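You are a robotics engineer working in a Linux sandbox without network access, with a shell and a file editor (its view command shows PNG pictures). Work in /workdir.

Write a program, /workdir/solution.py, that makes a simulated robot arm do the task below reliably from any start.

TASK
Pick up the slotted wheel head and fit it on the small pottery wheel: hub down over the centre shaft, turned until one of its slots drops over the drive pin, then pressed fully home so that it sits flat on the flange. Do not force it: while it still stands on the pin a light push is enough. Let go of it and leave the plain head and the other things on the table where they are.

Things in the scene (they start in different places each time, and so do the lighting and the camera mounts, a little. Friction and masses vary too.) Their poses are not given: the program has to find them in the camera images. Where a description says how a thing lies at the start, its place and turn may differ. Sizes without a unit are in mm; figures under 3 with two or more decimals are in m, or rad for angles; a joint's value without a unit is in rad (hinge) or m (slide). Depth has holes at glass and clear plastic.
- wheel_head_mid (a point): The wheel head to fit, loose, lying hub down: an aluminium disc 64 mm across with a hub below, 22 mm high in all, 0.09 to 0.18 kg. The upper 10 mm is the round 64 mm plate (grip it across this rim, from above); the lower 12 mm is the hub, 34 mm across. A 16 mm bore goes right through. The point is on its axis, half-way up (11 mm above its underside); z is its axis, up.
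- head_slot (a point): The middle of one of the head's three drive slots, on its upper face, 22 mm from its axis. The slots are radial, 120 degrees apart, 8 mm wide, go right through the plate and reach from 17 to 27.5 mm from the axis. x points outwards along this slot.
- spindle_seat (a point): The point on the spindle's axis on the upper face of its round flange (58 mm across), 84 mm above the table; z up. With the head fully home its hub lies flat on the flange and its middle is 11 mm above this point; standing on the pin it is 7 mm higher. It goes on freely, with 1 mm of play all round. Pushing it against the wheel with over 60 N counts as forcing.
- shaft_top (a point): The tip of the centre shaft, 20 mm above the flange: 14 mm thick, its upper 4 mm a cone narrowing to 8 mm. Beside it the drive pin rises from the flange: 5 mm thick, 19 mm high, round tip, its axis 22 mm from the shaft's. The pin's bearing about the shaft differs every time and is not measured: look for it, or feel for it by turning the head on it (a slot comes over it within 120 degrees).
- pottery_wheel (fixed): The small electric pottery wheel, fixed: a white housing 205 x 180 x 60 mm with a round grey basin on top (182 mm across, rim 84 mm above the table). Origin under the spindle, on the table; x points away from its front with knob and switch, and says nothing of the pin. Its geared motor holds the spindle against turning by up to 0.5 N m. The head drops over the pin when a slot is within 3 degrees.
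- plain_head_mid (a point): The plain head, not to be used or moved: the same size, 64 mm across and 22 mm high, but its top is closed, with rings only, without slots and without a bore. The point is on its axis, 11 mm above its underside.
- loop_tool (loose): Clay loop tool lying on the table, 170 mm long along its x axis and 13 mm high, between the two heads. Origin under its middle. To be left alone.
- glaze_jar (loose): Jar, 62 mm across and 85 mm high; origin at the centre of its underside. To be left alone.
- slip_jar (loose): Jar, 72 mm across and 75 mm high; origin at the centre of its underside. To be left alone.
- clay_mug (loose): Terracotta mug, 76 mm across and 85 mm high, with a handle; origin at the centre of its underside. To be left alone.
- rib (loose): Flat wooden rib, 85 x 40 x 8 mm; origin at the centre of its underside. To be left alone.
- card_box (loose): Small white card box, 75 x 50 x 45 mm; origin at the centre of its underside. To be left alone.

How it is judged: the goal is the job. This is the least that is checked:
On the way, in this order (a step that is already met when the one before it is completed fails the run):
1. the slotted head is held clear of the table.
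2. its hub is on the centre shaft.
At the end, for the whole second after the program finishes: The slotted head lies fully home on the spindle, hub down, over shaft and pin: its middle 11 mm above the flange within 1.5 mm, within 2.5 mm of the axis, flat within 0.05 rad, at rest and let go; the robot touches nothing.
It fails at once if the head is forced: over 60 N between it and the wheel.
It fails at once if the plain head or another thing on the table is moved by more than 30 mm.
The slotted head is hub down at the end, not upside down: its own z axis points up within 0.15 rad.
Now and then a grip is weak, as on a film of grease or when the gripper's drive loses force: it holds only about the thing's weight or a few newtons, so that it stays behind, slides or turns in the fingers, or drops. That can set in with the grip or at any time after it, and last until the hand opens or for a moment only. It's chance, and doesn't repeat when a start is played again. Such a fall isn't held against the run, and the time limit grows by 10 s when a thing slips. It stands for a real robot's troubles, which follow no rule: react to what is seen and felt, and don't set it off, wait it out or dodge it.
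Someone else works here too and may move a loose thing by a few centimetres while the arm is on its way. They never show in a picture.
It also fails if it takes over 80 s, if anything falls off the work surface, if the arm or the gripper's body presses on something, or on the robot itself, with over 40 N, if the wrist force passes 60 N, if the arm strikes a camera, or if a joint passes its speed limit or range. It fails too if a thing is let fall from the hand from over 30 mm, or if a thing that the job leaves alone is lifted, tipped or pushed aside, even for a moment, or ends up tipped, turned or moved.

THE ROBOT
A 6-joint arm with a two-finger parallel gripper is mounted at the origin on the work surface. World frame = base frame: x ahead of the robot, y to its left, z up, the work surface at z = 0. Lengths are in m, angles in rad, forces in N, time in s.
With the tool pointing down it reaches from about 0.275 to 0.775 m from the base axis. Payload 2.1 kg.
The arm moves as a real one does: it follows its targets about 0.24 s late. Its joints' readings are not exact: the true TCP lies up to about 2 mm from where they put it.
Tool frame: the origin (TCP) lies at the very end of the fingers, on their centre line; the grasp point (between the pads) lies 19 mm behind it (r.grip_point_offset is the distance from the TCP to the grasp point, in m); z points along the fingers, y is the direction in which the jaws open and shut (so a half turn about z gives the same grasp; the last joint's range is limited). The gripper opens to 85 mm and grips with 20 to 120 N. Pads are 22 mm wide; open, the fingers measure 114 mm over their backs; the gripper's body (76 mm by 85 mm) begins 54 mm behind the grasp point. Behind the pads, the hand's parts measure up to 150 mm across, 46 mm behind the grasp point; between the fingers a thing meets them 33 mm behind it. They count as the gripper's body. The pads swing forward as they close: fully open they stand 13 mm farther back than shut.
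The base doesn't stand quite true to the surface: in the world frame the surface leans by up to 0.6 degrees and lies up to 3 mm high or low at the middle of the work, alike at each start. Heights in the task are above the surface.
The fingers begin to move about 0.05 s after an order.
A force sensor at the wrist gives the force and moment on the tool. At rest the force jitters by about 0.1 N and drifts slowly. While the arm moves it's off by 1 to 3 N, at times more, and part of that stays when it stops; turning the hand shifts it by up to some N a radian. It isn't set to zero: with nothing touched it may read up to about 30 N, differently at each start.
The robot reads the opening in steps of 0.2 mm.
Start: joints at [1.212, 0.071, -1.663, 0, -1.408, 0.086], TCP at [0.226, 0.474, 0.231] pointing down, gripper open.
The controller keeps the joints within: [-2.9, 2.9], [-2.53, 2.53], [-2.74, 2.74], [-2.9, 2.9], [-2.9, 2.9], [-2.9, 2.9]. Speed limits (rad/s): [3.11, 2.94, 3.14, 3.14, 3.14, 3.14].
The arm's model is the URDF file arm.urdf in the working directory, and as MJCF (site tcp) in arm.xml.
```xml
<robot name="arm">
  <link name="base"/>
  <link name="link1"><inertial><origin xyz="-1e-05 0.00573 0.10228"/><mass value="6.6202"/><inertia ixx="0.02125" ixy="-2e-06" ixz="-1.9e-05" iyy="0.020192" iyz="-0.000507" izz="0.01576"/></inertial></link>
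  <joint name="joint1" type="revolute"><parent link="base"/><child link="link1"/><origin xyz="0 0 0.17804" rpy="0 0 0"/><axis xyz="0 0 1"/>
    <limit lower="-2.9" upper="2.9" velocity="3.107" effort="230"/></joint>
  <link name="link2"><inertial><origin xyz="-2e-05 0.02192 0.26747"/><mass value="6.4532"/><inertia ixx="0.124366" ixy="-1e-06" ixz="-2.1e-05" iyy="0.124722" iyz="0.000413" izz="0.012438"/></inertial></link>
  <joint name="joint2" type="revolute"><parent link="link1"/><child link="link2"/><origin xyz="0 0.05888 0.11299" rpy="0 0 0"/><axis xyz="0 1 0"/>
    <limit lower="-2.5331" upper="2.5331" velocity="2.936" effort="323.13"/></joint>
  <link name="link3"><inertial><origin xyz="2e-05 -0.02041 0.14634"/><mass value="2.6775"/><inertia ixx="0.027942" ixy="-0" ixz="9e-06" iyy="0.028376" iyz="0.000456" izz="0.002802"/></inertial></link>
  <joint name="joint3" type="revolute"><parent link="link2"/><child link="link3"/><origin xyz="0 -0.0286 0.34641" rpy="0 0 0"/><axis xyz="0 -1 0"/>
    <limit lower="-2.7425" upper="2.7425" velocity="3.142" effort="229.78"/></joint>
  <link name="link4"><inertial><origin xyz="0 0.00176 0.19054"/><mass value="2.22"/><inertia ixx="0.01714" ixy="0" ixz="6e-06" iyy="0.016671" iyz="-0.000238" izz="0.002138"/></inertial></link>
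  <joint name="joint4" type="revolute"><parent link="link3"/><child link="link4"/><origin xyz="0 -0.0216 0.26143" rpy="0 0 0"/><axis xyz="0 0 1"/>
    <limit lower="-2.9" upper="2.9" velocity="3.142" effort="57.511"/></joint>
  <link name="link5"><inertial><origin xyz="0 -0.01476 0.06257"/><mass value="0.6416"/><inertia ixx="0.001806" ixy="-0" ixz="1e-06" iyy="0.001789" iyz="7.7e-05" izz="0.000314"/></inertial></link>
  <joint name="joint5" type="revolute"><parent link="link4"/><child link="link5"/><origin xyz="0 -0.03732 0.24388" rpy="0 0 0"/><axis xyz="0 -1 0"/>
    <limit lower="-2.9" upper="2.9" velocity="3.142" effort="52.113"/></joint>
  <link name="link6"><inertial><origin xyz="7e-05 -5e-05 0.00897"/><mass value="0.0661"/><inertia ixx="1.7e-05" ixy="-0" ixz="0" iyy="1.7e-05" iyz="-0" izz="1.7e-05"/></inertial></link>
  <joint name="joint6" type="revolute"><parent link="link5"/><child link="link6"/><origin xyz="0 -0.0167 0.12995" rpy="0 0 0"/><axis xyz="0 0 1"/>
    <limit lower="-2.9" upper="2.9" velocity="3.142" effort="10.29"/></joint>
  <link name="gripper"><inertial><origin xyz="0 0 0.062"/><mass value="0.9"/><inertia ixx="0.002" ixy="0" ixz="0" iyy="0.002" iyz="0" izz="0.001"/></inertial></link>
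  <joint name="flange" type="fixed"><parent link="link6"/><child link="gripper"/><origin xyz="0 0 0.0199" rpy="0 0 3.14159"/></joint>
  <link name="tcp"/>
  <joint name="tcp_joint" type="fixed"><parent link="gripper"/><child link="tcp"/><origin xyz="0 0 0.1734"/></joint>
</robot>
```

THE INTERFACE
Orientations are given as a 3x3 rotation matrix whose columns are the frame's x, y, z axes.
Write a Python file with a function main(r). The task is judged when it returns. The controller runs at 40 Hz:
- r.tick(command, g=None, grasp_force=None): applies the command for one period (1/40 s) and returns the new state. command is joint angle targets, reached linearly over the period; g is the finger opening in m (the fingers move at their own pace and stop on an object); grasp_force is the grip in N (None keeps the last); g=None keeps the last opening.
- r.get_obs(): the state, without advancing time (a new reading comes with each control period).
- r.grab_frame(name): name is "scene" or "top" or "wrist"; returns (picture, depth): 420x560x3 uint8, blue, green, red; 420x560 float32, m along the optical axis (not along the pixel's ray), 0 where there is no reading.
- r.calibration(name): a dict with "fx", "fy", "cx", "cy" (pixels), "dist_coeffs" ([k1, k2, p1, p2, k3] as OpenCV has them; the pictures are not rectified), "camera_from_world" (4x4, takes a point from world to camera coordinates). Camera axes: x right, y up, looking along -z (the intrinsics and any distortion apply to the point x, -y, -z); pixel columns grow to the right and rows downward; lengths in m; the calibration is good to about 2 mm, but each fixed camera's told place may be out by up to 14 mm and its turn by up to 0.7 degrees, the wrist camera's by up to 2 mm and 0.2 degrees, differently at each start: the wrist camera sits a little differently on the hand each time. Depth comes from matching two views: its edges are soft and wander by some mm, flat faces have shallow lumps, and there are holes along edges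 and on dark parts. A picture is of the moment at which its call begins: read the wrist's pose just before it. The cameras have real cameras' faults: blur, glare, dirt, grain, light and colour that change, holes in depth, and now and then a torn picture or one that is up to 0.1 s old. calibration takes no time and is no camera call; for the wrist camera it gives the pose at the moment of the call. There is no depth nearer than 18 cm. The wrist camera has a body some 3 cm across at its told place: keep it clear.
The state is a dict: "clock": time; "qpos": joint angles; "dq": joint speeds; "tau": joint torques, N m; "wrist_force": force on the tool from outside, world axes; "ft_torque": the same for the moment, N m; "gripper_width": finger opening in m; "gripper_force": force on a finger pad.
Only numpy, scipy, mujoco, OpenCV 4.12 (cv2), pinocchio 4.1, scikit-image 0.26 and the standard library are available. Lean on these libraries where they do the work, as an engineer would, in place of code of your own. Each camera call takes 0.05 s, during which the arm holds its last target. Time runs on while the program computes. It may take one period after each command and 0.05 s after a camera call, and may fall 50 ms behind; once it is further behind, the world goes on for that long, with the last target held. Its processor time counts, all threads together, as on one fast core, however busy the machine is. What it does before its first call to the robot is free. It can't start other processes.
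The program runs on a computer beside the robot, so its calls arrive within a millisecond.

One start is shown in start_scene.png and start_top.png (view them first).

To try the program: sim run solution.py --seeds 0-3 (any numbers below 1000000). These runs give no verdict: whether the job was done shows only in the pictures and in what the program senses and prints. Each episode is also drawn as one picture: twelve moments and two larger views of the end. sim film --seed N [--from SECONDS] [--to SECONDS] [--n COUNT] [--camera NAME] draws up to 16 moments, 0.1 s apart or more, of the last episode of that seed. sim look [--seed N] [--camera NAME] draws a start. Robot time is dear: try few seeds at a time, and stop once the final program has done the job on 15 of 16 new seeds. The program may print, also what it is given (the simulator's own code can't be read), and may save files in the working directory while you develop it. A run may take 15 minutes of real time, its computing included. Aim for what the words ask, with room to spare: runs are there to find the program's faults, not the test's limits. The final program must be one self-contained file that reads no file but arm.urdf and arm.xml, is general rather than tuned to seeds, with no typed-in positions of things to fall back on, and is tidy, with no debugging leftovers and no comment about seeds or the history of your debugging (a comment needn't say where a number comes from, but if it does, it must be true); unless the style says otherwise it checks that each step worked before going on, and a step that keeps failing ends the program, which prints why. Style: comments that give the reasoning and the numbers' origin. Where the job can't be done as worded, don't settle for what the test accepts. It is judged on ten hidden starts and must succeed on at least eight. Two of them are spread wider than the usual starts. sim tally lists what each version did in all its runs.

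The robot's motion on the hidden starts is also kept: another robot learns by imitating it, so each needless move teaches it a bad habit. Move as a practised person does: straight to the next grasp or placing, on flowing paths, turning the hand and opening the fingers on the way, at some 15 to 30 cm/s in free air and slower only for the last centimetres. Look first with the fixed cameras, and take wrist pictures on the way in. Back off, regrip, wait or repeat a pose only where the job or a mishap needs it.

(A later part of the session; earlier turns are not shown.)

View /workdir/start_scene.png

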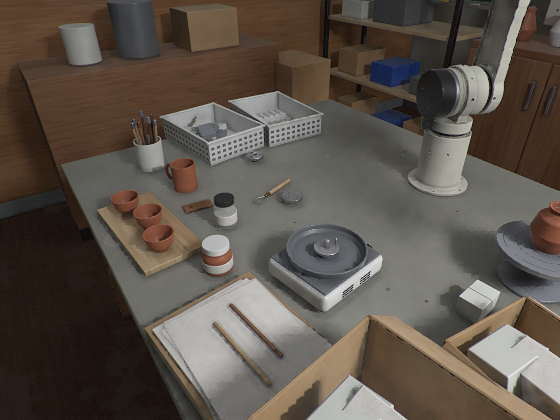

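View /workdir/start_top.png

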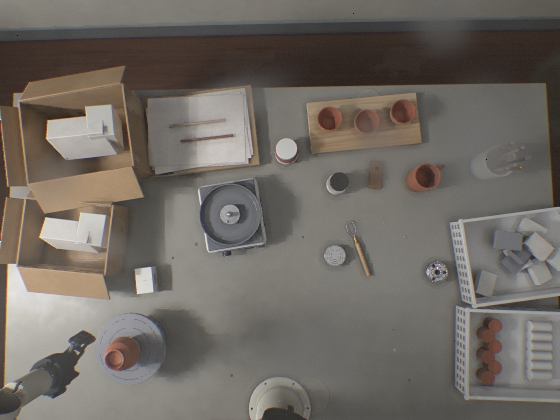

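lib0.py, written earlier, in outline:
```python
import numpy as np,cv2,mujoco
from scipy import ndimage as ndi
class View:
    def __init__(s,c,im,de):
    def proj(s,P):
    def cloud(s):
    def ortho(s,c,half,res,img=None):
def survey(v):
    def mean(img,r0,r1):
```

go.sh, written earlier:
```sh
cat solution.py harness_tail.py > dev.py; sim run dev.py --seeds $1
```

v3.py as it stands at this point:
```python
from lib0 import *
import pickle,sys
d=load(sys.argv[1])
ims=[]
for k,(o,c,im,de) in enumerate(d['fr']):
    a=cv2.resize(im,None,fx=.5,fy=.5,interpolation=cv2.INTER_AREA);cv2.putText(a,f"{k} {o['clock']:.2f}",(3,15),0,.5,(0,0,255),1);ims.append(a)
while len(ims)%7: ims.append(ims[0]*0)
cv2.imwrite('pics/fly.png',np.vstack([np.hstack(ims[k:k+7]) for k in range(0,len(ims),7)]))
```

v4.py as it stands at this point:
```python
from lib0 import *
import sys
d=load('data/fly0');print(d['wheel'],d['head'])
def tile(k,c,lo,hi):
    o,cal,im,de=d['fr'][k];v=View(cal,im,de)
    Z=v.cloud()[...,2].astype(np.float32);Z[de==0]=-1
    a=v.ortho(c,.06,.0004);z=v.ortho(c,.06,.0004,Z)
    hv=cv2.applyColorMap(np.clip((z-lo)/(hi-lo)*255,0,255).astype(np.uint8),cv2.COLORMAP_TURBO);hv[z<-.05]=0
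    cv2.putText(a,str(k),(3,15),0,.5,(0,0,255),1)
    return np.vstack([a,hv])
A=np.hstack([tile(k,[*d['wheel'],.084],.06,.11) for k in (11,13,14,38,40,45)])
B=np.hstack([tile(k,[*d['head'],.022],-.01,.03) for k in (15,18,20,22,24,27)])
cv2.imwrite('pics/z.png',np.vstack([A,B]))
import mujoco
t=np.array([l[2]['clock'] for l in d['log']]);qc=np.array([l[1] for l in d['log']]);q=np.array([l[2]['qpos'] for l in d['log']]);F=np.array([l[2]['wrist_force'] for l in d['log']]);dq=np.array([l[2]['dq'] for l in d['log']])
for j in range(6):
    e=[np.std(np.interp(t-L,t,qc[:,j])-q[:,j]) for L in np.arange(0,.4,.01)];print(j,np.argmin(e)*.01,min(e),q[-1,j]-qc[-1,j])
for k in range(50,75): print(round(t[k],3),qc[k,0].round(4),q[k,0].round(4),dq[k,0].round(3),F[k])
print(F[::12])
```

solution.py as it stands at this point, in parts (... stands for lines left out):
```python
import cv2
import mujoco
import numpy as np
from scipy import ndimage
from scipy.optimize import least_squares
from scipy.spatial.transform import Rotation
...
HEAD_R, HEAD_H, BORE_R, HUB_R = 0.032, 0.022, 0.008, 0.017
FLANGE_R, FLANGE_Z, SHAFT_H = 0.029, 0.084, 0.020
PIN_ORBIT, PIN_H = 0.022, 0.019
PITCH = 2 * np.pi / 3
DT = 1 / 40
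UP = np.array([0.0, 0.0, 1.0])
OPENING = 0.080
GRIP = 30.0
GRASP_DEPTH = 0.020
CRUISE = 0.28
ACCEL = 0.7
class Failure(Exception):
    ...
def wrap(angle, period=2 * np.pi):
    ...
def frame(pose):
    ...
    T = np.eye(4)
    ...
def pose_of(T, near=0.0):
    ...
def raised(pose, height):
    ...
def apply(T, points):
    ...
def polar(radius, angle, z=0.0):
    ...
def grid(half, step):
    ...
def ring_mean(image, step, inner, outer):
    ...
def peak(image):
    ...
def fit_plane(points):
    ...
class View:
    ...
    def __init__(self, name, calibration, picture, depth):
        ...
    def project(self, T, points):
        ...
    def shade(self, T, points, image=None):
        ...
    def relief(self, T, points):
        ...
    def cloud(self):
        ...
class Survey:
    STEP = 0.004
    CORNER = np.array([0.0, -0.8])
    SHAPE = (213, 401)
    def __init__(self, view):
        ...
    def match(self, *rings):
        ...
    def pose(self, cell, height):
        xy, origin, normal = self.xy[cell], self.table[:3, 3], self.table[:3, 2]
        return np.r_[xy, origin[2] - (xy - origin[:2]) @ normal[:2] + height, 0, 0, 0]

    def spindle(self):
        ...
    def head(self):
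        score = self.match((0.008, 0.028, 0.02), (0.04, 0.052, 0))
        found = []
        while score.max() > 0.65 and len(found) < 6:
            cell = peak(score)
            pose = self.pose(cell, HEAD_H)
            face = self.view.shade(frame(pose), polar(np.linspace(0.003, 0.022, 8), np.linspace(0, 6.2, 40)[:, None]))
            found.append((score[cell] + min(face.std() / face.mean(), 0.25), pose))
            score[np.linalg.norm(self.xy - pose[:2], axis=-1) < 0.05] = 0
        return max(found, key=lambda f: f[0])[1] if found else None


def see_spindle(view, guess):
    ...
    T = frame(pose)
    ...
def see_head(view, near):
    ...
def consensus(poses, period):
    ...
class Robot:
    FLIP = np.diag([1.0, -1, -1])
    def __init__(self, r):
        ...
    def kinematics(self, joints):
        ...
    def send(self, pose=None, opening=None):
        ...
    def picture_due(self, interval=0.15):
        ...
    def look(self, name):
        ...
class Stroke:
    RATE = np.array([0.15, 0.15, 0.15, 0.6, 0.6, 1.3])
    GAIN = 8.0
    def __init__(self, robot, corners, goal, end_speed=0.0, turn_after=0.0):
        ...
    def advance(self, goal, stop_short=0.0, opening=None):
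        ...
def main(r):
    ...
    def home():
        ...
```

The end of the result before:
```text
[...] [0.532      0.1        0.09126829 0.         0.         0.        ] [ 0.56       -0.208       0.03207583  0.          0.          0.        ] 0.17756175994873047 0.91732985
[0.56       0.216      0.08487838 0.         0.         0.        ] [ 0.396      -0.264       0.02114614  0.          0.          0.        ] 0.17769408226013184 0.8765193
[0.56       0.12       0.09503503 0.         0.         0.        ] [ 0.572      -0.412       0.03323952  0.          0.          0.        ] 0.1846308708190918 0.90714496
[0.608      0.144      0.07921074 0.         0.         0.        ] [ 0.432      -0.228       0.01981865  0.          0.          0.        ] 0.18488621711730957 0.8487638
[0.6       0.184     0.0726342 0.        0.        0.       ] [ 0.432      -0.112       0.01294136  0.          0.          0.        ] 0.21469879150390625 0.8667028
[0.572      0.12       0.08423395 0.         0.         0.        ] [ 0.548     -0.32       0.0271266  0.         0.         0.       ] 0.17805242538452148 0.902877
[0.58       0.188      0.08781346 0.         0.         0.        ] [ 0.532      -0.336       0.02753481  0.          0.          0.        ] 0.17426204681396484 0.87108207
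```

```bash
cd /workdir; python3 - <<'E'
s=open('solution.py').read()
s=s.replace('''        xy, origin, normal = self.xy[cell], self.table[:3, 3], self.table[:3, 2]
        return np.r_[xy, origin[2] - (xy - origin[:2]) @ normal[:2] + height, 0, 0, 0]
''','''        return np.r_[self.xy[cell], height, 0, 0, 0]
''').replace("self.look","self.look")
s=s.replace("face = self.view.shade(frame(pose),","face = self.view.shade(frame(raised(pose, self.table[2, 3])),")
open('solution.py','w').write(s)
E
bash go.sh 0
```

```text
seed 0: ran (12.49 s, 0.92 s of it while the program computed)
  peaks (forces smoothed over 0.04 s; joint_speed as a share of its limit): {'wrist_N': 17.75, 'joint_speed': 0.24}
  printed:
    top [0.596 0.116 0.084 0.    0.    0.   ] [ 0.512 -0.076  0.022  0.     0.     0.   ]
    S 2.5417 [0.5822 0.1112 0.0864 0.0093 0.0057 1.501 ]
    S 2.6917 [0.5824 0.1109 0.0863 0.0133 0.0086 1.4486]
    S 2.8417 [0.5825 0.1106 0.0861 0.0069 0.0017 1.4573]
    S 2.9917 [0.5914 0.0925 0.0827 0.0084 0.0028 1.4312]
    S 3.1417 [0.5824 0.11   0.0861 0.0108 0.0049 1.4661]
    S 3.2917 [0.5822 0.1097 0.086  0.015  0.0011 1.4573]
    S 3.4417 [ 0.5818  0.1094  0.0858  0.0159 -0.0005  1.4399]
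    H 3.4417 [ 0.504  -0.0783  0.0255  0.0125  0.0099  0.804 ]
    H 3.5917 [ 0.504  -0.0785  0.0254  0.0116  0.0021  0.8074]
    H 3.7417 [ 0.5003 -0.0865  0.0183  0.0096  0.0063  0.8052]
    H 3.8917 [ 0.5037 -0.0789  0.0253  0.0107  0.0016  0.7922]
    H 4.0417 [ 0.5039 -0.0787  0.0252  0.0127  0.0037  0.7973]
    held [-0.0001  0.0005  0.0189  0.0003 -0.001  -0.3237] 0.062426
    S 6.3167 [0.583  0.1116 0.0858 0.0154 0.0022 1.4486]
    S 6.4667 [0.5832 0.1111 0.086  0.0144 0.006  1.4573]
    S 6.6167 [0.5831 0.1111 0.0862 0.0154 0.0043 1.4224]
    S 6.7667 [0.5833 0.1108 0.0862 0.0092 0.0036 1.4486]
    7.017 cmd 24.62 at [-0.16 -1.8  33.61] [-0.4 -0.  -0.1]
    7.042 cmd 24.25 at [-0.07 -1.54 32.34] [-0.3 -0.4  0. ]
    7.067 cmd 23.88 at [-0.01 -1.32 31.2 ] [-0.7  0.1  0.1]
    7.092 cmd 23.50 at [ 0.05 -1.14 30.2 ] [-0.8  0.5  0.2]
    7.117 cmd 23.12 at [ 0.1  -0.97 29.32] [-0.7  0.7  0.2]
    7.142 cmd 22.75 at [ 0.17 -0.82 28.56] [-0.6  0.6  0.7]
    7.167 cmd 22.38 at [ 0.23 -0.69 27.87] [-0.2  0.8  0.8]
    7.192 cmd 22.00 at [ 0.29 -0.57 27.24] [-0.3  0.4  0.3]
    7.217 cmd 21.62 at [ 0.34 -0.45 26.67] [-0.4  0.7 -0.4]
    7.242 cmd 21.25 at [ 0.38 -0.36 26.13] [ 0.   0.5 -0.8]
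    7.267 cmd 20.87 at [ 0.41 -0.28 25.61] [-0.5  0.6 -0.3]
    7.292 cmd 20.50 at [ 0.42 -0.19 25.11] [-0.6 -0.1 -0.5]
    7.317 cmd 20.12 at [ 0.43 -0.14 24.61] [-0.   0.1 -0.1]
    7.342 cmd 19.75 at [ 0.42 -0.09 24.12] [ 0.2 -0.4 -0.2]
    7.367 cmd 19.37 at [ 0.41 -0.04 23.64] [-0.2  0.1 -0. ]
    7.392 cmd 19.00 at [ 0.4  -0.01 23.17] [-0.5  0.3  0.6]
    7.417 cmd 18.62 at [ 0.4   0.   22.72] [-0.8  0.1  0. ]
    7.442 cmd 18.25 at [ 0.39  0.   22.27] [-0.5  0.4 -0.5]
    7.467 cmd 17.87 at [ 0.37  0.02 21.82] [-0.4  0.2 -0.3]
    7.492 cmd 17.50 at [ 0.36  0.03 21.38] [-0.2  0.3  0.3]
    7.517 cmd 17.12 at [ 0.35  0.04 20.96] [-0.   0.2 -0.1]
    7.542 cmd 16.75 at [ 0.33  0.05 20.54] [ 0.   0.6 -0.3]
    7.567 cmd 16.37 at [ 0.32  0.05 20.12] [-0.   0.5 -0.3]
    7.592 cmd 16.00 at [ 0.31  0.05 19.7 ] [-0.1  0.3 -0.4]
    7.617 cmd 15.62 at [ 0.3   0.06 19.3 ] [-0.2  0.2 -0.4]
    7.642 cmd 15.25 at [ 0.3   0.06 18.91] [-0.3  0.1 -0.3]
    7.667 cmd 14.87 at [ 0.29  0.06 18.51] [-0.5  0.4 -0.6]
    7.692 cmd 14.50 at [ 0.28  0.06 18.11] [-0.5  0.5  0. ]
    7.717 cmd 14.12 at [ 0.28  0.06 17.72] [-0.2  0.5 -0.4]
    7.742 cmd 13.75 at [ 0.26  0.06 17.33] [-0.4  0.5 -0.2]
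    7.767 cmd 13.37 at [ 0.25  0.06 16.94] [-0.3  0.5 -0.2]
    7.792 cmd 13.00 at [ 0.25  0.06 16.56] [-0.1  0.6 -0.1]
    7.817 cmd 12.62 at [ 0.24  0.06 16.18] [-0.1  0.5 -0.3]
    7.842 cmd 12.25 at [ 0.23  0.07 15.8 ] [-0.1  0.3  0.1]
    7.867 cmd 11.87 at [ 0.22  0.06 15.39] [-0.   0.2  0.3]
    7.892 cmd 11.50 at [ 0.22  0.06 15.03] [0.1 0.5 0.2]
    7.917 cmd 11.12 at [ 0.22  0.06 14.65] [-0.3  1.   0.3]
    7.942 cmd 10.75 at [ 0.2   0.06 14.26] [-0.4  0.3  0.1]
    7.967 cmd 10.37 at [ 0.2   0.05 13.89] [-0.4  0.1 -0. ]
    7.992 cmd 10.00 at [ 0.19  0.05 13.51] [-0.9 -0.3 -0.2]
    8.017 cmd 9.62 at [ 0.19  0.05 13.12] [-0.5 -0.2 -0.1]
    8.042 cmd 9.25 at [ 0.18  0.05 12.75] [-0.3  0.3 -0.2]
    8.067 cmd 8.87 at [ 0.17  0.05 12.37] [-0.5  0.6 -0.1]
    8.092 cmd 8.50 at [ 0.17  0.05 12.  ] [-0.3  0.5  0.2]
    8.117 cmd 8.12 at [ 0.16  0.05 11.61] [-0.5  0.4  0.1]
    8.142 cmd 7.75 at [ 0.16  0.05 11.24] [-0.7  0.   0. ]
    8.167 cmd 7.37 at [ 0.15  0.03 10.86] [-0.8  0.1  0. ]
    8.192 cmd 7.00 at [ 0.14  0.04 10.49] [-0.4  0.4  0.1]
    8.217 cmd 6.62 at [ 0.14  0.04 10.12] [-0.7  0.3  0.2]
    8.242 cmd 6.25 at [0.14 0.04 9.74] [-0.4  0.   0.3]
    8.267 cmd 5.87 at [0.13 0.04 9.36] [-0.3  0.1 -0.1]
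    8.292 cmd 5.50 at [0.13 0.03 8.99] [-0.1  0.  -0.1]
    8.317 cmd 5.12 at [0.12 0.04 8.61] [-0.6 -0.1  0.2]
    8.342 cmd 4.75 at [0.11 0.03 8.23] [-0.7 -0.4  0.7]
    8.367 cmd 4.37 at [0.11 0.04 7.87] [-0.6 -0.6 -0.1]
    8.392 cmd 4.00 at [0.11 0.03 7.48] [-0.5 -0.1  0.4]
    8.417 cmd 3.62 at [0.1  0.03 7.11] [-0.7  0.   0.2]
    8.442 cmd 3.25 at [0.09 0.02 6.73] [-0.8 -0.2 -0. ]
    8.467 cmd 2.87 at [0.09 0.02 6.36] [-0.7 -0.1 -0. ]
    8.492 cmd 2.50 at [0.09 0.03 5.99] [-0.4  0.2  0.2]
    8.517 cmd 2.12 at [0.09 0.02 5.61] [-0.5  0.4 -0.1]
    8.542 cmd 1.75 at [0.08 0.01 5.23] [-0.2  0.2 -0.2]
    8.567 cmd 1.37 at [0.07 0.02 4.87] [-0.1  0.1 -0.4]
    8.592 cmd 1.00 at [0.06 0.01 4.47] [-0.3  0.1 -0.5]
    8.617 cmd 0.62 at [0.06 0.02 4.11] [-0.3 -0.6 -0.5]
    8.642 cmd 0.25 at [0.05 0.01 3.73] [-0.5 -0.7 -0.3]
    8.667 cmd -0.13 at [0.06 0.02 3.36] [-0.5 -0.3 -0.5]
    8.692 cmd -0.50 at [0.04 0.02 2.98] [-0.5 -0.1 -0.2]
    8.717 cmd -0.88 at [0.05 0.01 2.61] [-0.3 -0.1  0.4]
    8.742 cmd -1.25 at [0.03 0.01 2.23] [0.1 0.1 0.1]
    8.767 cmd -1.63 at [0.03 0.01 1.86] [ 0.3  0.1 -0.3]
    8.792 cmd -2.00 at [0.02 0.   1.49] [ 0.1  0.1 -0.2]
    8.817 cmd -2.38 at [0.02 0.01 1.1 ] [-0.4  0.4 -0.6]
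    8.842 cmd -2.75 at [0.01 0.01 0.74] [-0.6  0.3 -0.4]
    8.867 cmd -3.13 at [0.01 0.01 0.36] [-1.   0.6  3.8]
    8.892 cmd -3.50 at [ 0.05 -0.01  0.26] [-2.8  1.2 14.8]
    8.917 cmd 0.26 at [ 0.05 -0.01  0.22] [-3.7  1.2 17.1]
    8.942 cmd 0.26 at [ 0.16 -0.01  0.23] [-3.7  0.1 16.6]
    8.967 cmd 0.26 at [ 0.32 -0.02  0.24] [-3.4 -0.3 16.6]
    8.992 cmd 0.26 at [ 0.39 -0.02  0.24] [-3.2 -0.1 16.4]
    9.017 cmd 0.26 at [ 0.39 -0.02  0.25] [-3.1  0.  16.3]
    9.042 cmd 0.26 at [ 0.39 -0.02  0.24] [-3.2  0.  16.3]
    9.067 cmd 0.26 at [ 0.39 -0.01  0.24] [-3.2 -0.  16.2]
    9.092 cmd 0.26 at [ 0.39 -0.02  0.23] [-3.3  0.1 16.3]
    9.117 cmd 0.26 at [ 0.39 -0.02  0.24] [-3.2 -0.1 16.2]
    9.142 cmd 0.26 at [ 0.39 -0.02  0.24] [-3.2  0.1 16.3]
    9.167 cmd 0.26 at [ 0.39 -0.02  0.24] [-3.2  0.  16.3]
    9.192 cmd 0.26 at [ 0.39 -0.02  0.25] [-2.8 -0.  15.9]
    9.217 cmd 0.26 at [ 0.38 -0.02  0.25] [-2.6 -0.1 15. ]
    9.242 cmd 0.26 at [ 0.38 -0.02  0.27] [-2.4  0.1 14.2]
    9.267 cmd 0.26 at [ 0.37 -0.02  0.26] [-2.   0.2 13.9]
    9.292 cmd 0.26 at [ 0.37 -0.03  0.26] [-1.9  0.1 13.6]
    9.317 cmd 0.26 at [ 0.37 -0.02  0.26] [-1.9  0.2 13.5]
    9.342 cmd 0.26 at [ 0.37 -0.02  0.27] [-1.7  0.3 13.4]
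    9.367 cmd 0.26 at [ 0.37 -0.02  0.27] [-1.6  0.2 13.2]
    9.392 cmd 0.26 at [ 0.37 -0.03  0.27] [-1.7  0.3 13.1]
    None
    None
    None
    None
    None
    [ 0.5836  0.1109  0.1081  0.0118  0.0058 -0.645 ]
    [ 0.5836  0.111   0.1081  0.0122  0.0061 -0.6521]
    [ 0.5836  0.111   0.1081  0.0134  0.0062 -0.6447]
    [ 0.5836  0.1112  0.1081  0.0128  0.006  -0.6447]
    [ 0.5836  0.1111  0.1081  0.0148  0.0051 -0.6464]
    saved 0
seed 0 drawn, picture: /workdir/pics/film_12_0.png
1 run
```

```bash
cd /workdir; cat > v3.py <<'E'
from lib0 import *
import sys
d=load('data/r'+sys.argv[1]);a0=float(sys.argv[2]) if len(sys.argv)>2 else 0;a1=float(sys.argv[3]) if len(sys.argv)>3 else 99
ims=[]
for k,(n,o,c,im,de) in enumerate(d['fr']):
    if not a0<=o['clock']<=a1: continue
    a=cv2.resize(im,None,fx=.5,fy=.5,interpolation=cv2.INTER_AREA);cv2.putText(a,f"{k} {o['clock']:.2f} w{o['gripper_width']*1000:.1f}",(3,15),0,.5,(0,0,255),1);ims.append(a)
while len(ims)%7: ims.append(ims[0]*0)
cv2.imwrite('pics/fly.png',np.vstack([np.hstack(ims[k:k+7]) for k in range(0,len(ims),7)]))
E
python3 v3.py 0; python3 - <<'E'
from lib0 import *
d=load('data/r0')
fr=d['fr'];ks=[k for k,f in enumerate(fr) if 5<f[1]['clock']<9.5]
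cv2.imwrite('pics/z.png',np.hstack([cv2.resize(fr[k][3][120:,160:500],None,fx=2.5,fy=2.5,interpolation=cv2.INTER_CUBIC) for k in (ks[0],ks[-1])]))
for q,g,o in d['log']:
    if 4.3<o['clock']<5.6: print(round(o['clock'],3),g,o['gripper_width'],round(o['gripper_force'],1),o['wrist_force'])
E
```

View /workdir/pics/fly.png

View /workdir/pics/z.png

```text
4.317 0.08 0.08008 0.0 [  3.0509   5.8563 -10.0275]
4.342 0.08 0.08008 0.0 [  2.3544   5.2431 -10.9499]
4.367 0.08 0.08008 0.0 [  1.9906   6.1412 -10.7402]
4.392 0.08 0.08008 0.0 [  2.0893   6.8408 -10.3501]
4.417 0.08 0.08008 0.0 [  1.8905   6.3815 -10.016 ]
4.442 0.08 0.08008 0.0 [  3.0868   5.6374 -10.1371]
4.467 0.08 0.08008 0.0 [  3.0704   6.7416 -10.7892]
4.492 None 0.08008 0.0 [  3.2023   6.5402 -10.294 ]
4.517 None 0.08008 0.0 [  3.1121   5.9027 -10.4895]
4.542 None 0.08008 0.0 [  3.5152   6.6387 -10.3381]
4.567 None 0.08008 0.0 [  3.4595   6.1379 -10.4609]
4.592 None 0.08008 0.0 [  3.2785   5.8516 -10.5376]
4.617 None 0.08008 0.0 [ 2.779   5.7081 -9.9748]
4.642 None 0.08008 0.0 [  3.2948   5.8949 -10.0749]
4.667 None 0.08008 0.0 [  2.8674   5.3903 -10.3195]
4.692 None 0.08008 0.0 [ 2.6443  5.5033 -9.7101]
4.717 None 0.08008 0.0 [ 2.8598  5.7775 -9.6272]
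4.742 None 0.08008 0.0 [ 3.0108  5.6598 -9.6669]
4.767 0.0 0.08008 0.0 [ 2.6764  5.4551 -9.8426]
4.792 0.0 0.08008 0.0 [ 2.8289  5.776  -9.9869]
4.817 0.0 0.077532 0.0 [  3.0485   5.846  -10.2322]
4.842 0.0 0.074256 0.0 [ 2.9523  5.872  -9.7846]
4.867 0.0 0.07098 0.0 [ 3.0147  5.6651 -9.7937]
4.892 0.0 0.067522 0.0 [ 3.0375  5.8527 -9.7953]
4.917 0.0 0.06388200000000001 0.8 [ 3.3166  6.126  -8.5121]
4.942 0.0 0.062426 28.5 [ 1.0054  5.732  11.1439]
4.967 0.0 0.062426 28.6 [-0.5673  5.8561  7.234 ]
4.992 0.0 0.062426 28.7 [0.0964 5.8123 7.5473]
5.017 0.0 0.062426 28.7 [-0.0565  5.8137  7.6079]
5.042 0.0 0.062426 28.7 [-0.1306  5.7038  7.5468]
5.067 0.0 0.062426 28.7 [-0.0694  5.7918  7.531 ]
5.092 0.0 0.062426 28.7 [-0.0114  5.8794  7.553 ]
5.117 None 0.062426 28.7 [-0.0701  5.8258  7.5826]
5.192 None 0.062426 28.7 [-0.0373  5.7924  7.5706]
5.217 None 0.062426 28.7 [-0.0361  5.7835  7.6553]
5.242 None 0.062426 28.6 [0.1752 5.6636 6.5412]
5.267 None 0.062244 30.1 [2.1791 5.069  0.4585]
5.342 None 0.062244 33.2 [  2.7619   6.0981 -12.0722]
5.367 None 0.062244 33.2 [  2.7685   5.9803 -11.5967]
5.392 None 0.062244 33.2 [  2.8536   6.5073 -12.8834]
5.417 None 0.062244 33.2 [  2.4854   6.4106 -13.708 ]
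5.492 None 0.062244 33.2 [  2.0999   5.1094 -11.4289]
5.517 None 0.062244 33.2 [  1.807    4.7169 -10.3981]
5.542 None 0.062244 33.2 [  3.0609   6.2438 -11.1971]
5.567 None 0.062244 33.2 [  2.3183   4.6888 -11.4512]
```

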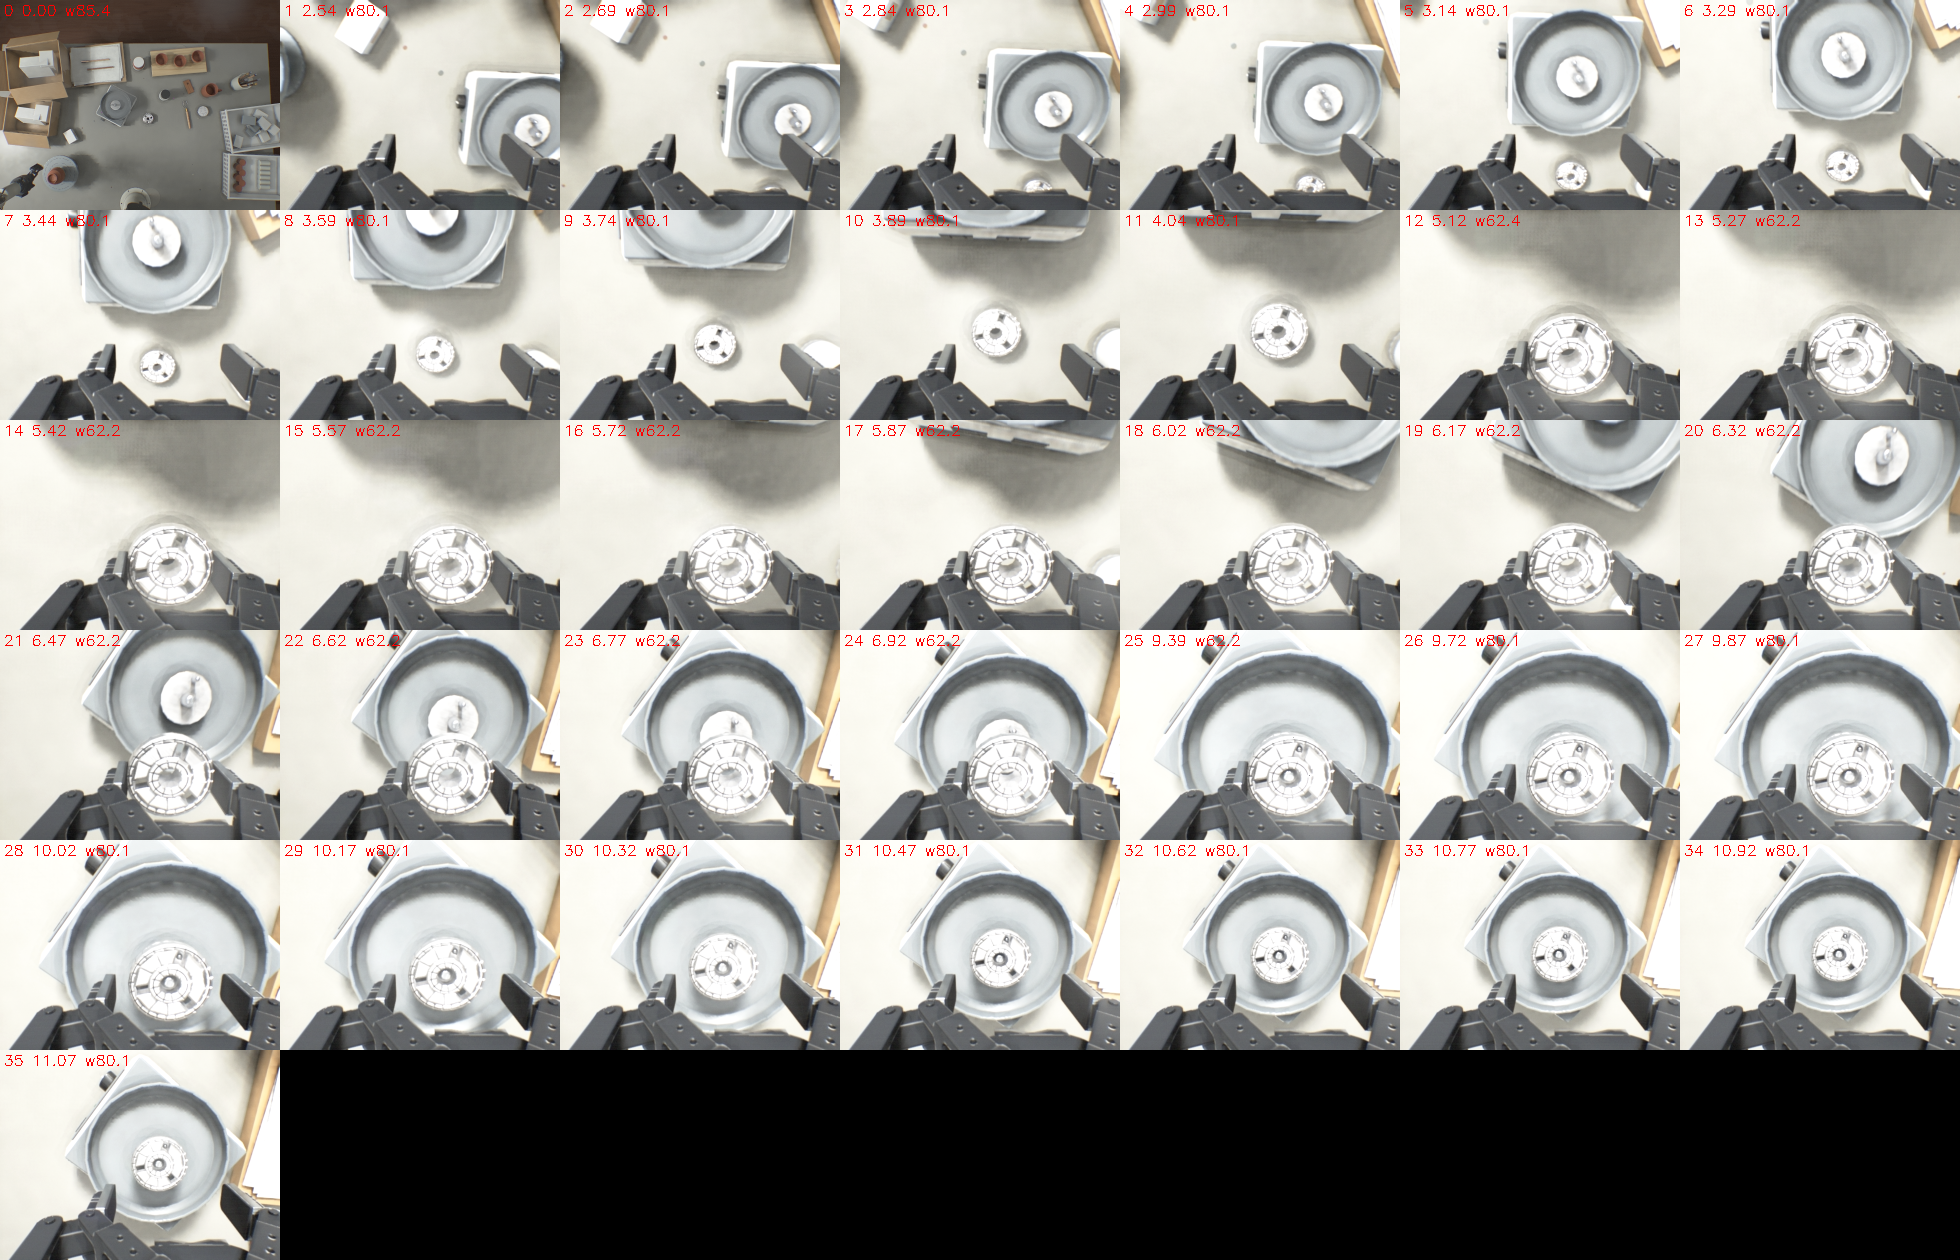

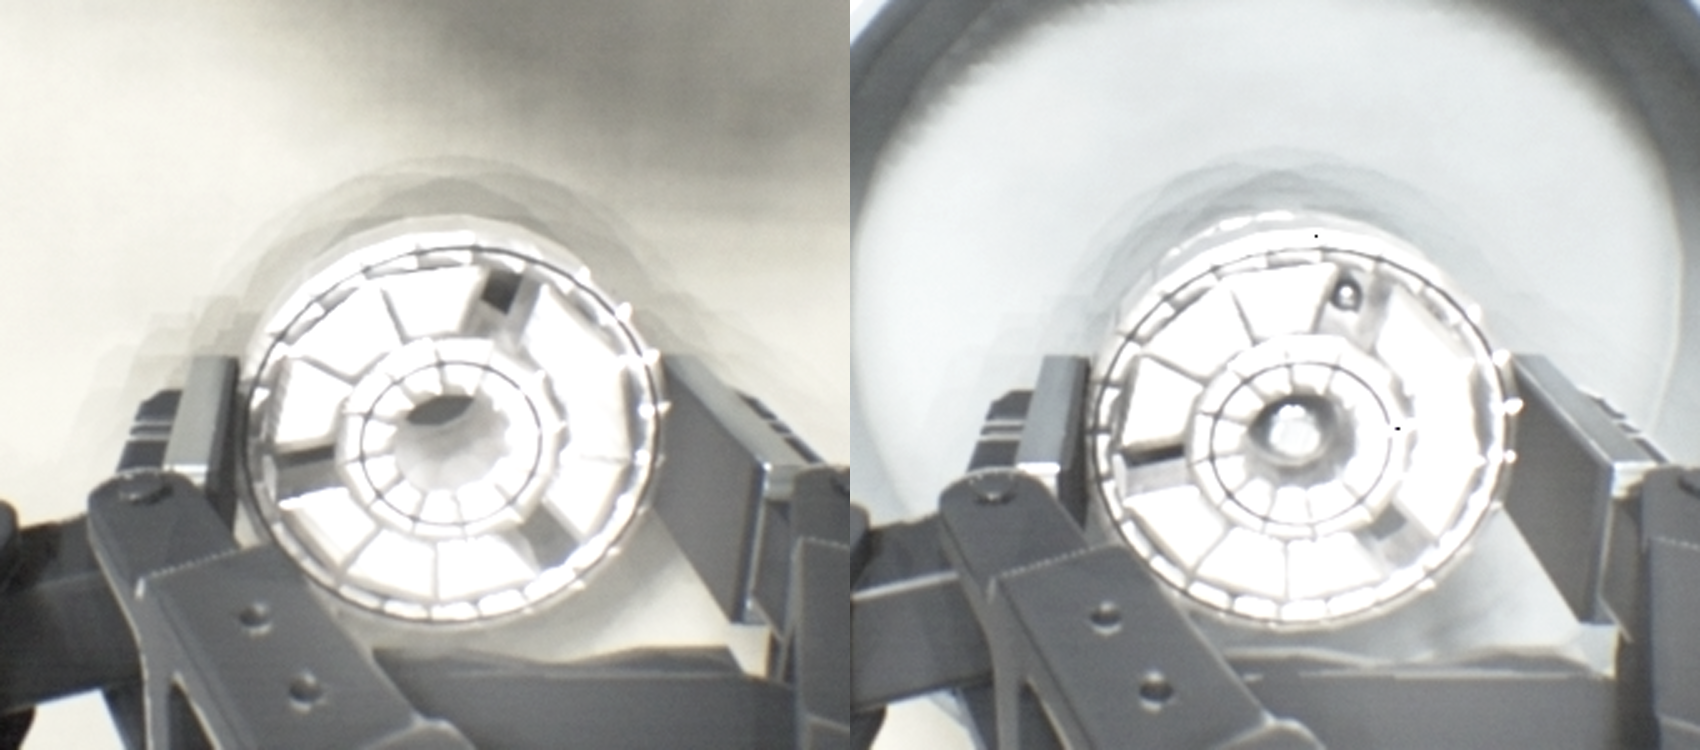

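```bash
cd /workdir; bash go.sh 1-6 > out.txt; grep -vE "cmd|None" out.txt | grep -vE "^    [SH] " ; grep -E "^seed|cmd" out.txt | awk '/^seed/{print; n=0; p=""} /cmd/{ if($3==prev && n==0){print last; print; n=1}; prev=$3; last=$0}'
```

```text
seed 1: stopped at 5.13 s: the program stopped with an error, or used up its computing time (5.13 s, 0.38 s of it while the program computed)
  peaks (forces smoothed over 0.04 s; joint_speed as a share of its limit): {'wrist_N': 14.65, 'joint_speed': 0.19}
  printed:
    Traceback (most recent call last):
      File "/workdir/dev.py", line 449, in main
        try: _main(rec)
             ~~~~~^^^^^
      File "/workdir/dev.py", line 405, in main
        stroke = Stroke(robot, [(robot.target[:3] + 0.13 * UP, 0.7, 0.5), (goal[:3] + 0.06 * UP, 0.5, 0.8)], goal, 0.02, 0.05)
      File "/workdir/dev.py", line 330, in __init__
        self.marks, step = np.linspace(0, self.length, int(self.length / 0.002) + 3, retstep=True)
                                                       ~~~^^^^^^^^^^^^^^^^^^^^^
    ValueError: cannot convert float NaN to integer
    top [0.56  0.216 0.084 0.    0.    0.   ] [ 0.396 -0.264  0.022  0.     0.     0.   ]
    held [ 0.0001  0.0005  0.0191 -0.0002 -0.0013 -0.6846] 0.062426
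    saved 2
seed 2: ran (14.03 s, 0.28 s of it while the program computed)
  peaks (forces smoothed over 0.04 s; joint_speed as a share of its limit): {'wrist_N': 15.37, 'joint_speed': 0.43}; upsets: ['wheel_head was moved 19 mm at 3.9 s']
  printed:
    top [0.56  0.12  0.084 0.    0.    0.   ] [ 0.572 -0.412  0.022  0.     0.     0.   ]
    held [ 0.0002  0.0006  0.0188 -0.0003 -0.0016 -0.2987] 0.062244
    [0.5451 0.1138 0.1069 0.0124 0.0056 0.1424]
    [0.5448 0.1136 0.1069 0.0114 0.0058 0.2065]
    [0.5449 0.1134 0.109  0.0109 0.0063 0.2012]
    [0.5448 0.1135 0.1068 0.0105 0.0071 0.2114]
    [0.5449 0.1133 0.1068 0.0113 0.0049 0.2225]
    [0.5449 0.1135 0.1069 0.0108 0.0071 0.2165]
    saved 4
seed 3: stopped at 4.68 s: the program stopped with an error, or used up its computing time (4.68 s, 0.2 s of it while the program computed)
  peaks (forces smoothed over 0.04 s; joint_speed as a share of its limit): {'wrist_N': 13.86, 'joint_speed': 0.19}; upsets: ['wheel_head was moved 25 mm at 2.6 s']
  printed:
    Traceback (most recent call last):
      File "/workdir/dev.py", line 449, in main
        try: _main(rec)
             ~~~~~^^^^^
      File "/workdir/dev.py", line 405, in main
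        stroke = Stroke(robot, [(robot.target[:3] + 0.13 * UP, 0.7, 0.5), (goal[:3] + 0.06 * UP, 0.5, 0.8)], goal, 0.02, 0.05)
      File "/workdir/dev.py", line 330, in __init__
        self.marks, step = np.linspace(0, self.length, int(self.length / 0.002) + 3, retstep=True)
                                                       ~~~^^^^^^^^^^^^^^^^^^^^^
    ValueError: cannot convert float NaN to integer
    top [0.532 0.1   0.084 0.    0.    0.   ] [ 0.56  -0.208  0.022  0.     0.     0.   ]
    held [-0.      0.0004  0.019  -0.     -0.0012 -0.1192] 0.062426
    saved 1
seed 4: stopped at 5.09 s: the program stopped with an error, or used up its computing time (5.09 s, 0.39 s of it while the program computed)
  peaks (forces smoothed over 0.04 s; joint_speed as a share of its limit): {'wrist_N': 16.93, 'joint_speed': 0.18}
  printed:
    Traceback (most recent call last):
      File "/workdir/dev.py", line 449, in main
        try: _main(rec)
             ~~~~~^^^^^
      File "/workdir/dev.py", line 405, in main
        stroke = Stroke(robot, [(robot.target[:3] + 0.13 * UP, 0.7, 0.5), (goal[:3] + 0.06 * UP, 0.5, 0.8)], goal, 0.02, 0.05)
      File "/workdir/dev.py", line 330, in __init__
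        self.marks, step = np.linspace(0, self.length, int(self.length / 0.002) + 3, retstep=True)
                                                       ~~~^^^^^^^^^^^^^^^^^^^^^
    ValueError: cannot convert float NaN to integer
    top [0.608 0.144 0.084 0.    0.    0.   ] [ 0.432 -0.228  0.022  0.     0.     0.   ]
    held [ 0.      0.0005  0.019  -0.0003 -0.0012 -0.7362] 0.062426
    saved 3
seed 5: ran (12.17 s)
  peaks (forces smoothed over 0.04 s; joint_speed as a share of its limit): {'wrist_N': 18.36, 'joint_speed': 0.32}
  printed:
    top [0.6   0.184 0.084 0.    0.    0.   ] [ 0.432 -0.112  0.022  0.     0.     0.   ]
    held [-0.0001  0.0005  0.019  -0.0001 -0.0012 -1.6717] 0.062426
    [ 0.6016  0.1775  0.1064  0.0102  0.0088 -0.7877]
    [ 0.6012  0.1771  0.1064  0.0121  0.006  -0.8514]
    [ 0.6011  0.1774  0.1064  0.0103  0.0048 -0.8373]
    [ 0.6013  0.1773  0.1064  0.0104  0.0054 -0.85  ]
    [ 0.601   0.1775  0.1064  0.0113  0.0054 -0.8462]
    [ 0.6014  0.1773  0.1064  0.0107  0.0064 -0.837 ]
    saved 5
seed 6: ran (13.13 s, 0.08 s of it while the program computed)
  peaks (forces smoothed over 0.04 s; joint_speed as a share of its limit): {'wrist_N': 13.82, 'joint_speed': 0.18}
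  printed:
    top [0.572 0.12  0.084 0.    0.    0.   ] [ 0.548 -0.32   0.022  0.     0.     0.   ]
    held [ 0.0002  0.0005  0.0189 -0.0005 -0.0012 -0.4857] 0.062244
    [0.5734 0.1209 0.1134 0.0141 0.006  0.8179]
    [0.5732 0.1208 0.1117 0.0118 0.0062 0.8127]
    [0.5732 0.1208 0.1095 0.0122 0.0069 0.8147]
    [0.5733 0.1206 0.1098 0.0118 0.006  0.8101]
    [0.5737 0.1205 0.1095 0.0115 0.0075 0.8119]
    saved 6
seed 1 drawn, picture: /workdir/pics/film_18_1.png
seed 2 drawn, picture: /workdir/pics/film_18_2.png
seed 3 drawn, picture: /workdir/pics/film_18_3.png
seed 4 drawn, picture: /workdir/pics/film_18_4.png
seed 5 drawn, picture: /workdir/pics/film_18_5.png
seed 6 drawn, picture: /workdir/pics/film_18_6.png
6 run
seed 1: stopped at 5.13 s: the program stopped with an error, or used up its computing time (5.13 s, 0.38 s of it while the program computed)
seed 2: ran (14.03 s, 0.28 s of it while the program computed)
    10.458 cmd -0.20 at [ 0.15  0.01 -0.27] [-2.8  1.2 18. ]
    10.483 cmd -0.20 at [ 0.29 -0.01 -0.27] [-3.2  0.7 18.1]
seed 3: stopped at 4.68 s: the program stopped with an error, or used up its computing time (4.68 s, 0.2 s of it while the program computed)
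seed 4: stopped at 5.09 s: the program stopped with an error, or used up its computing time (5.09 s, 0.39 s of it while the program computed)
seed 5: ran (12.17 s)
    8.600 cmd 0.16 at [-0.    0.02  0.11] [-3.9 -1.2 16.1]
    8.625 cmd 0.16 at [0.1  0.06 0.11] [-3.6 -1.4 15.7]
seed 6: ran (13.13 s, 0.08 s of it while the program computed)
    9.558 cmd 0.08 at [ 0.1  -0.03 -0.01] [-3.   0.7 17.1]
    9.583 cmd 0.08 at [ 0.22 -0.05 -0.01] [-3.1  0.3 17.3]
seed 1 drawn, picture: /workdir/pics/film_18_1.png
seed 2 drawn, picture: /workdir/pics/film_18_2.png
seed 3 drawn, picture: /workdir/pics/film_18_3.png
seed 4 drawn, picture: /workdir/pics/film_18_4.png
seed 5 drawn, picture: /workdir/pics/film_18_5.png
seed 6 drawn, picture: /workdir/pics/film_18_6.png
```

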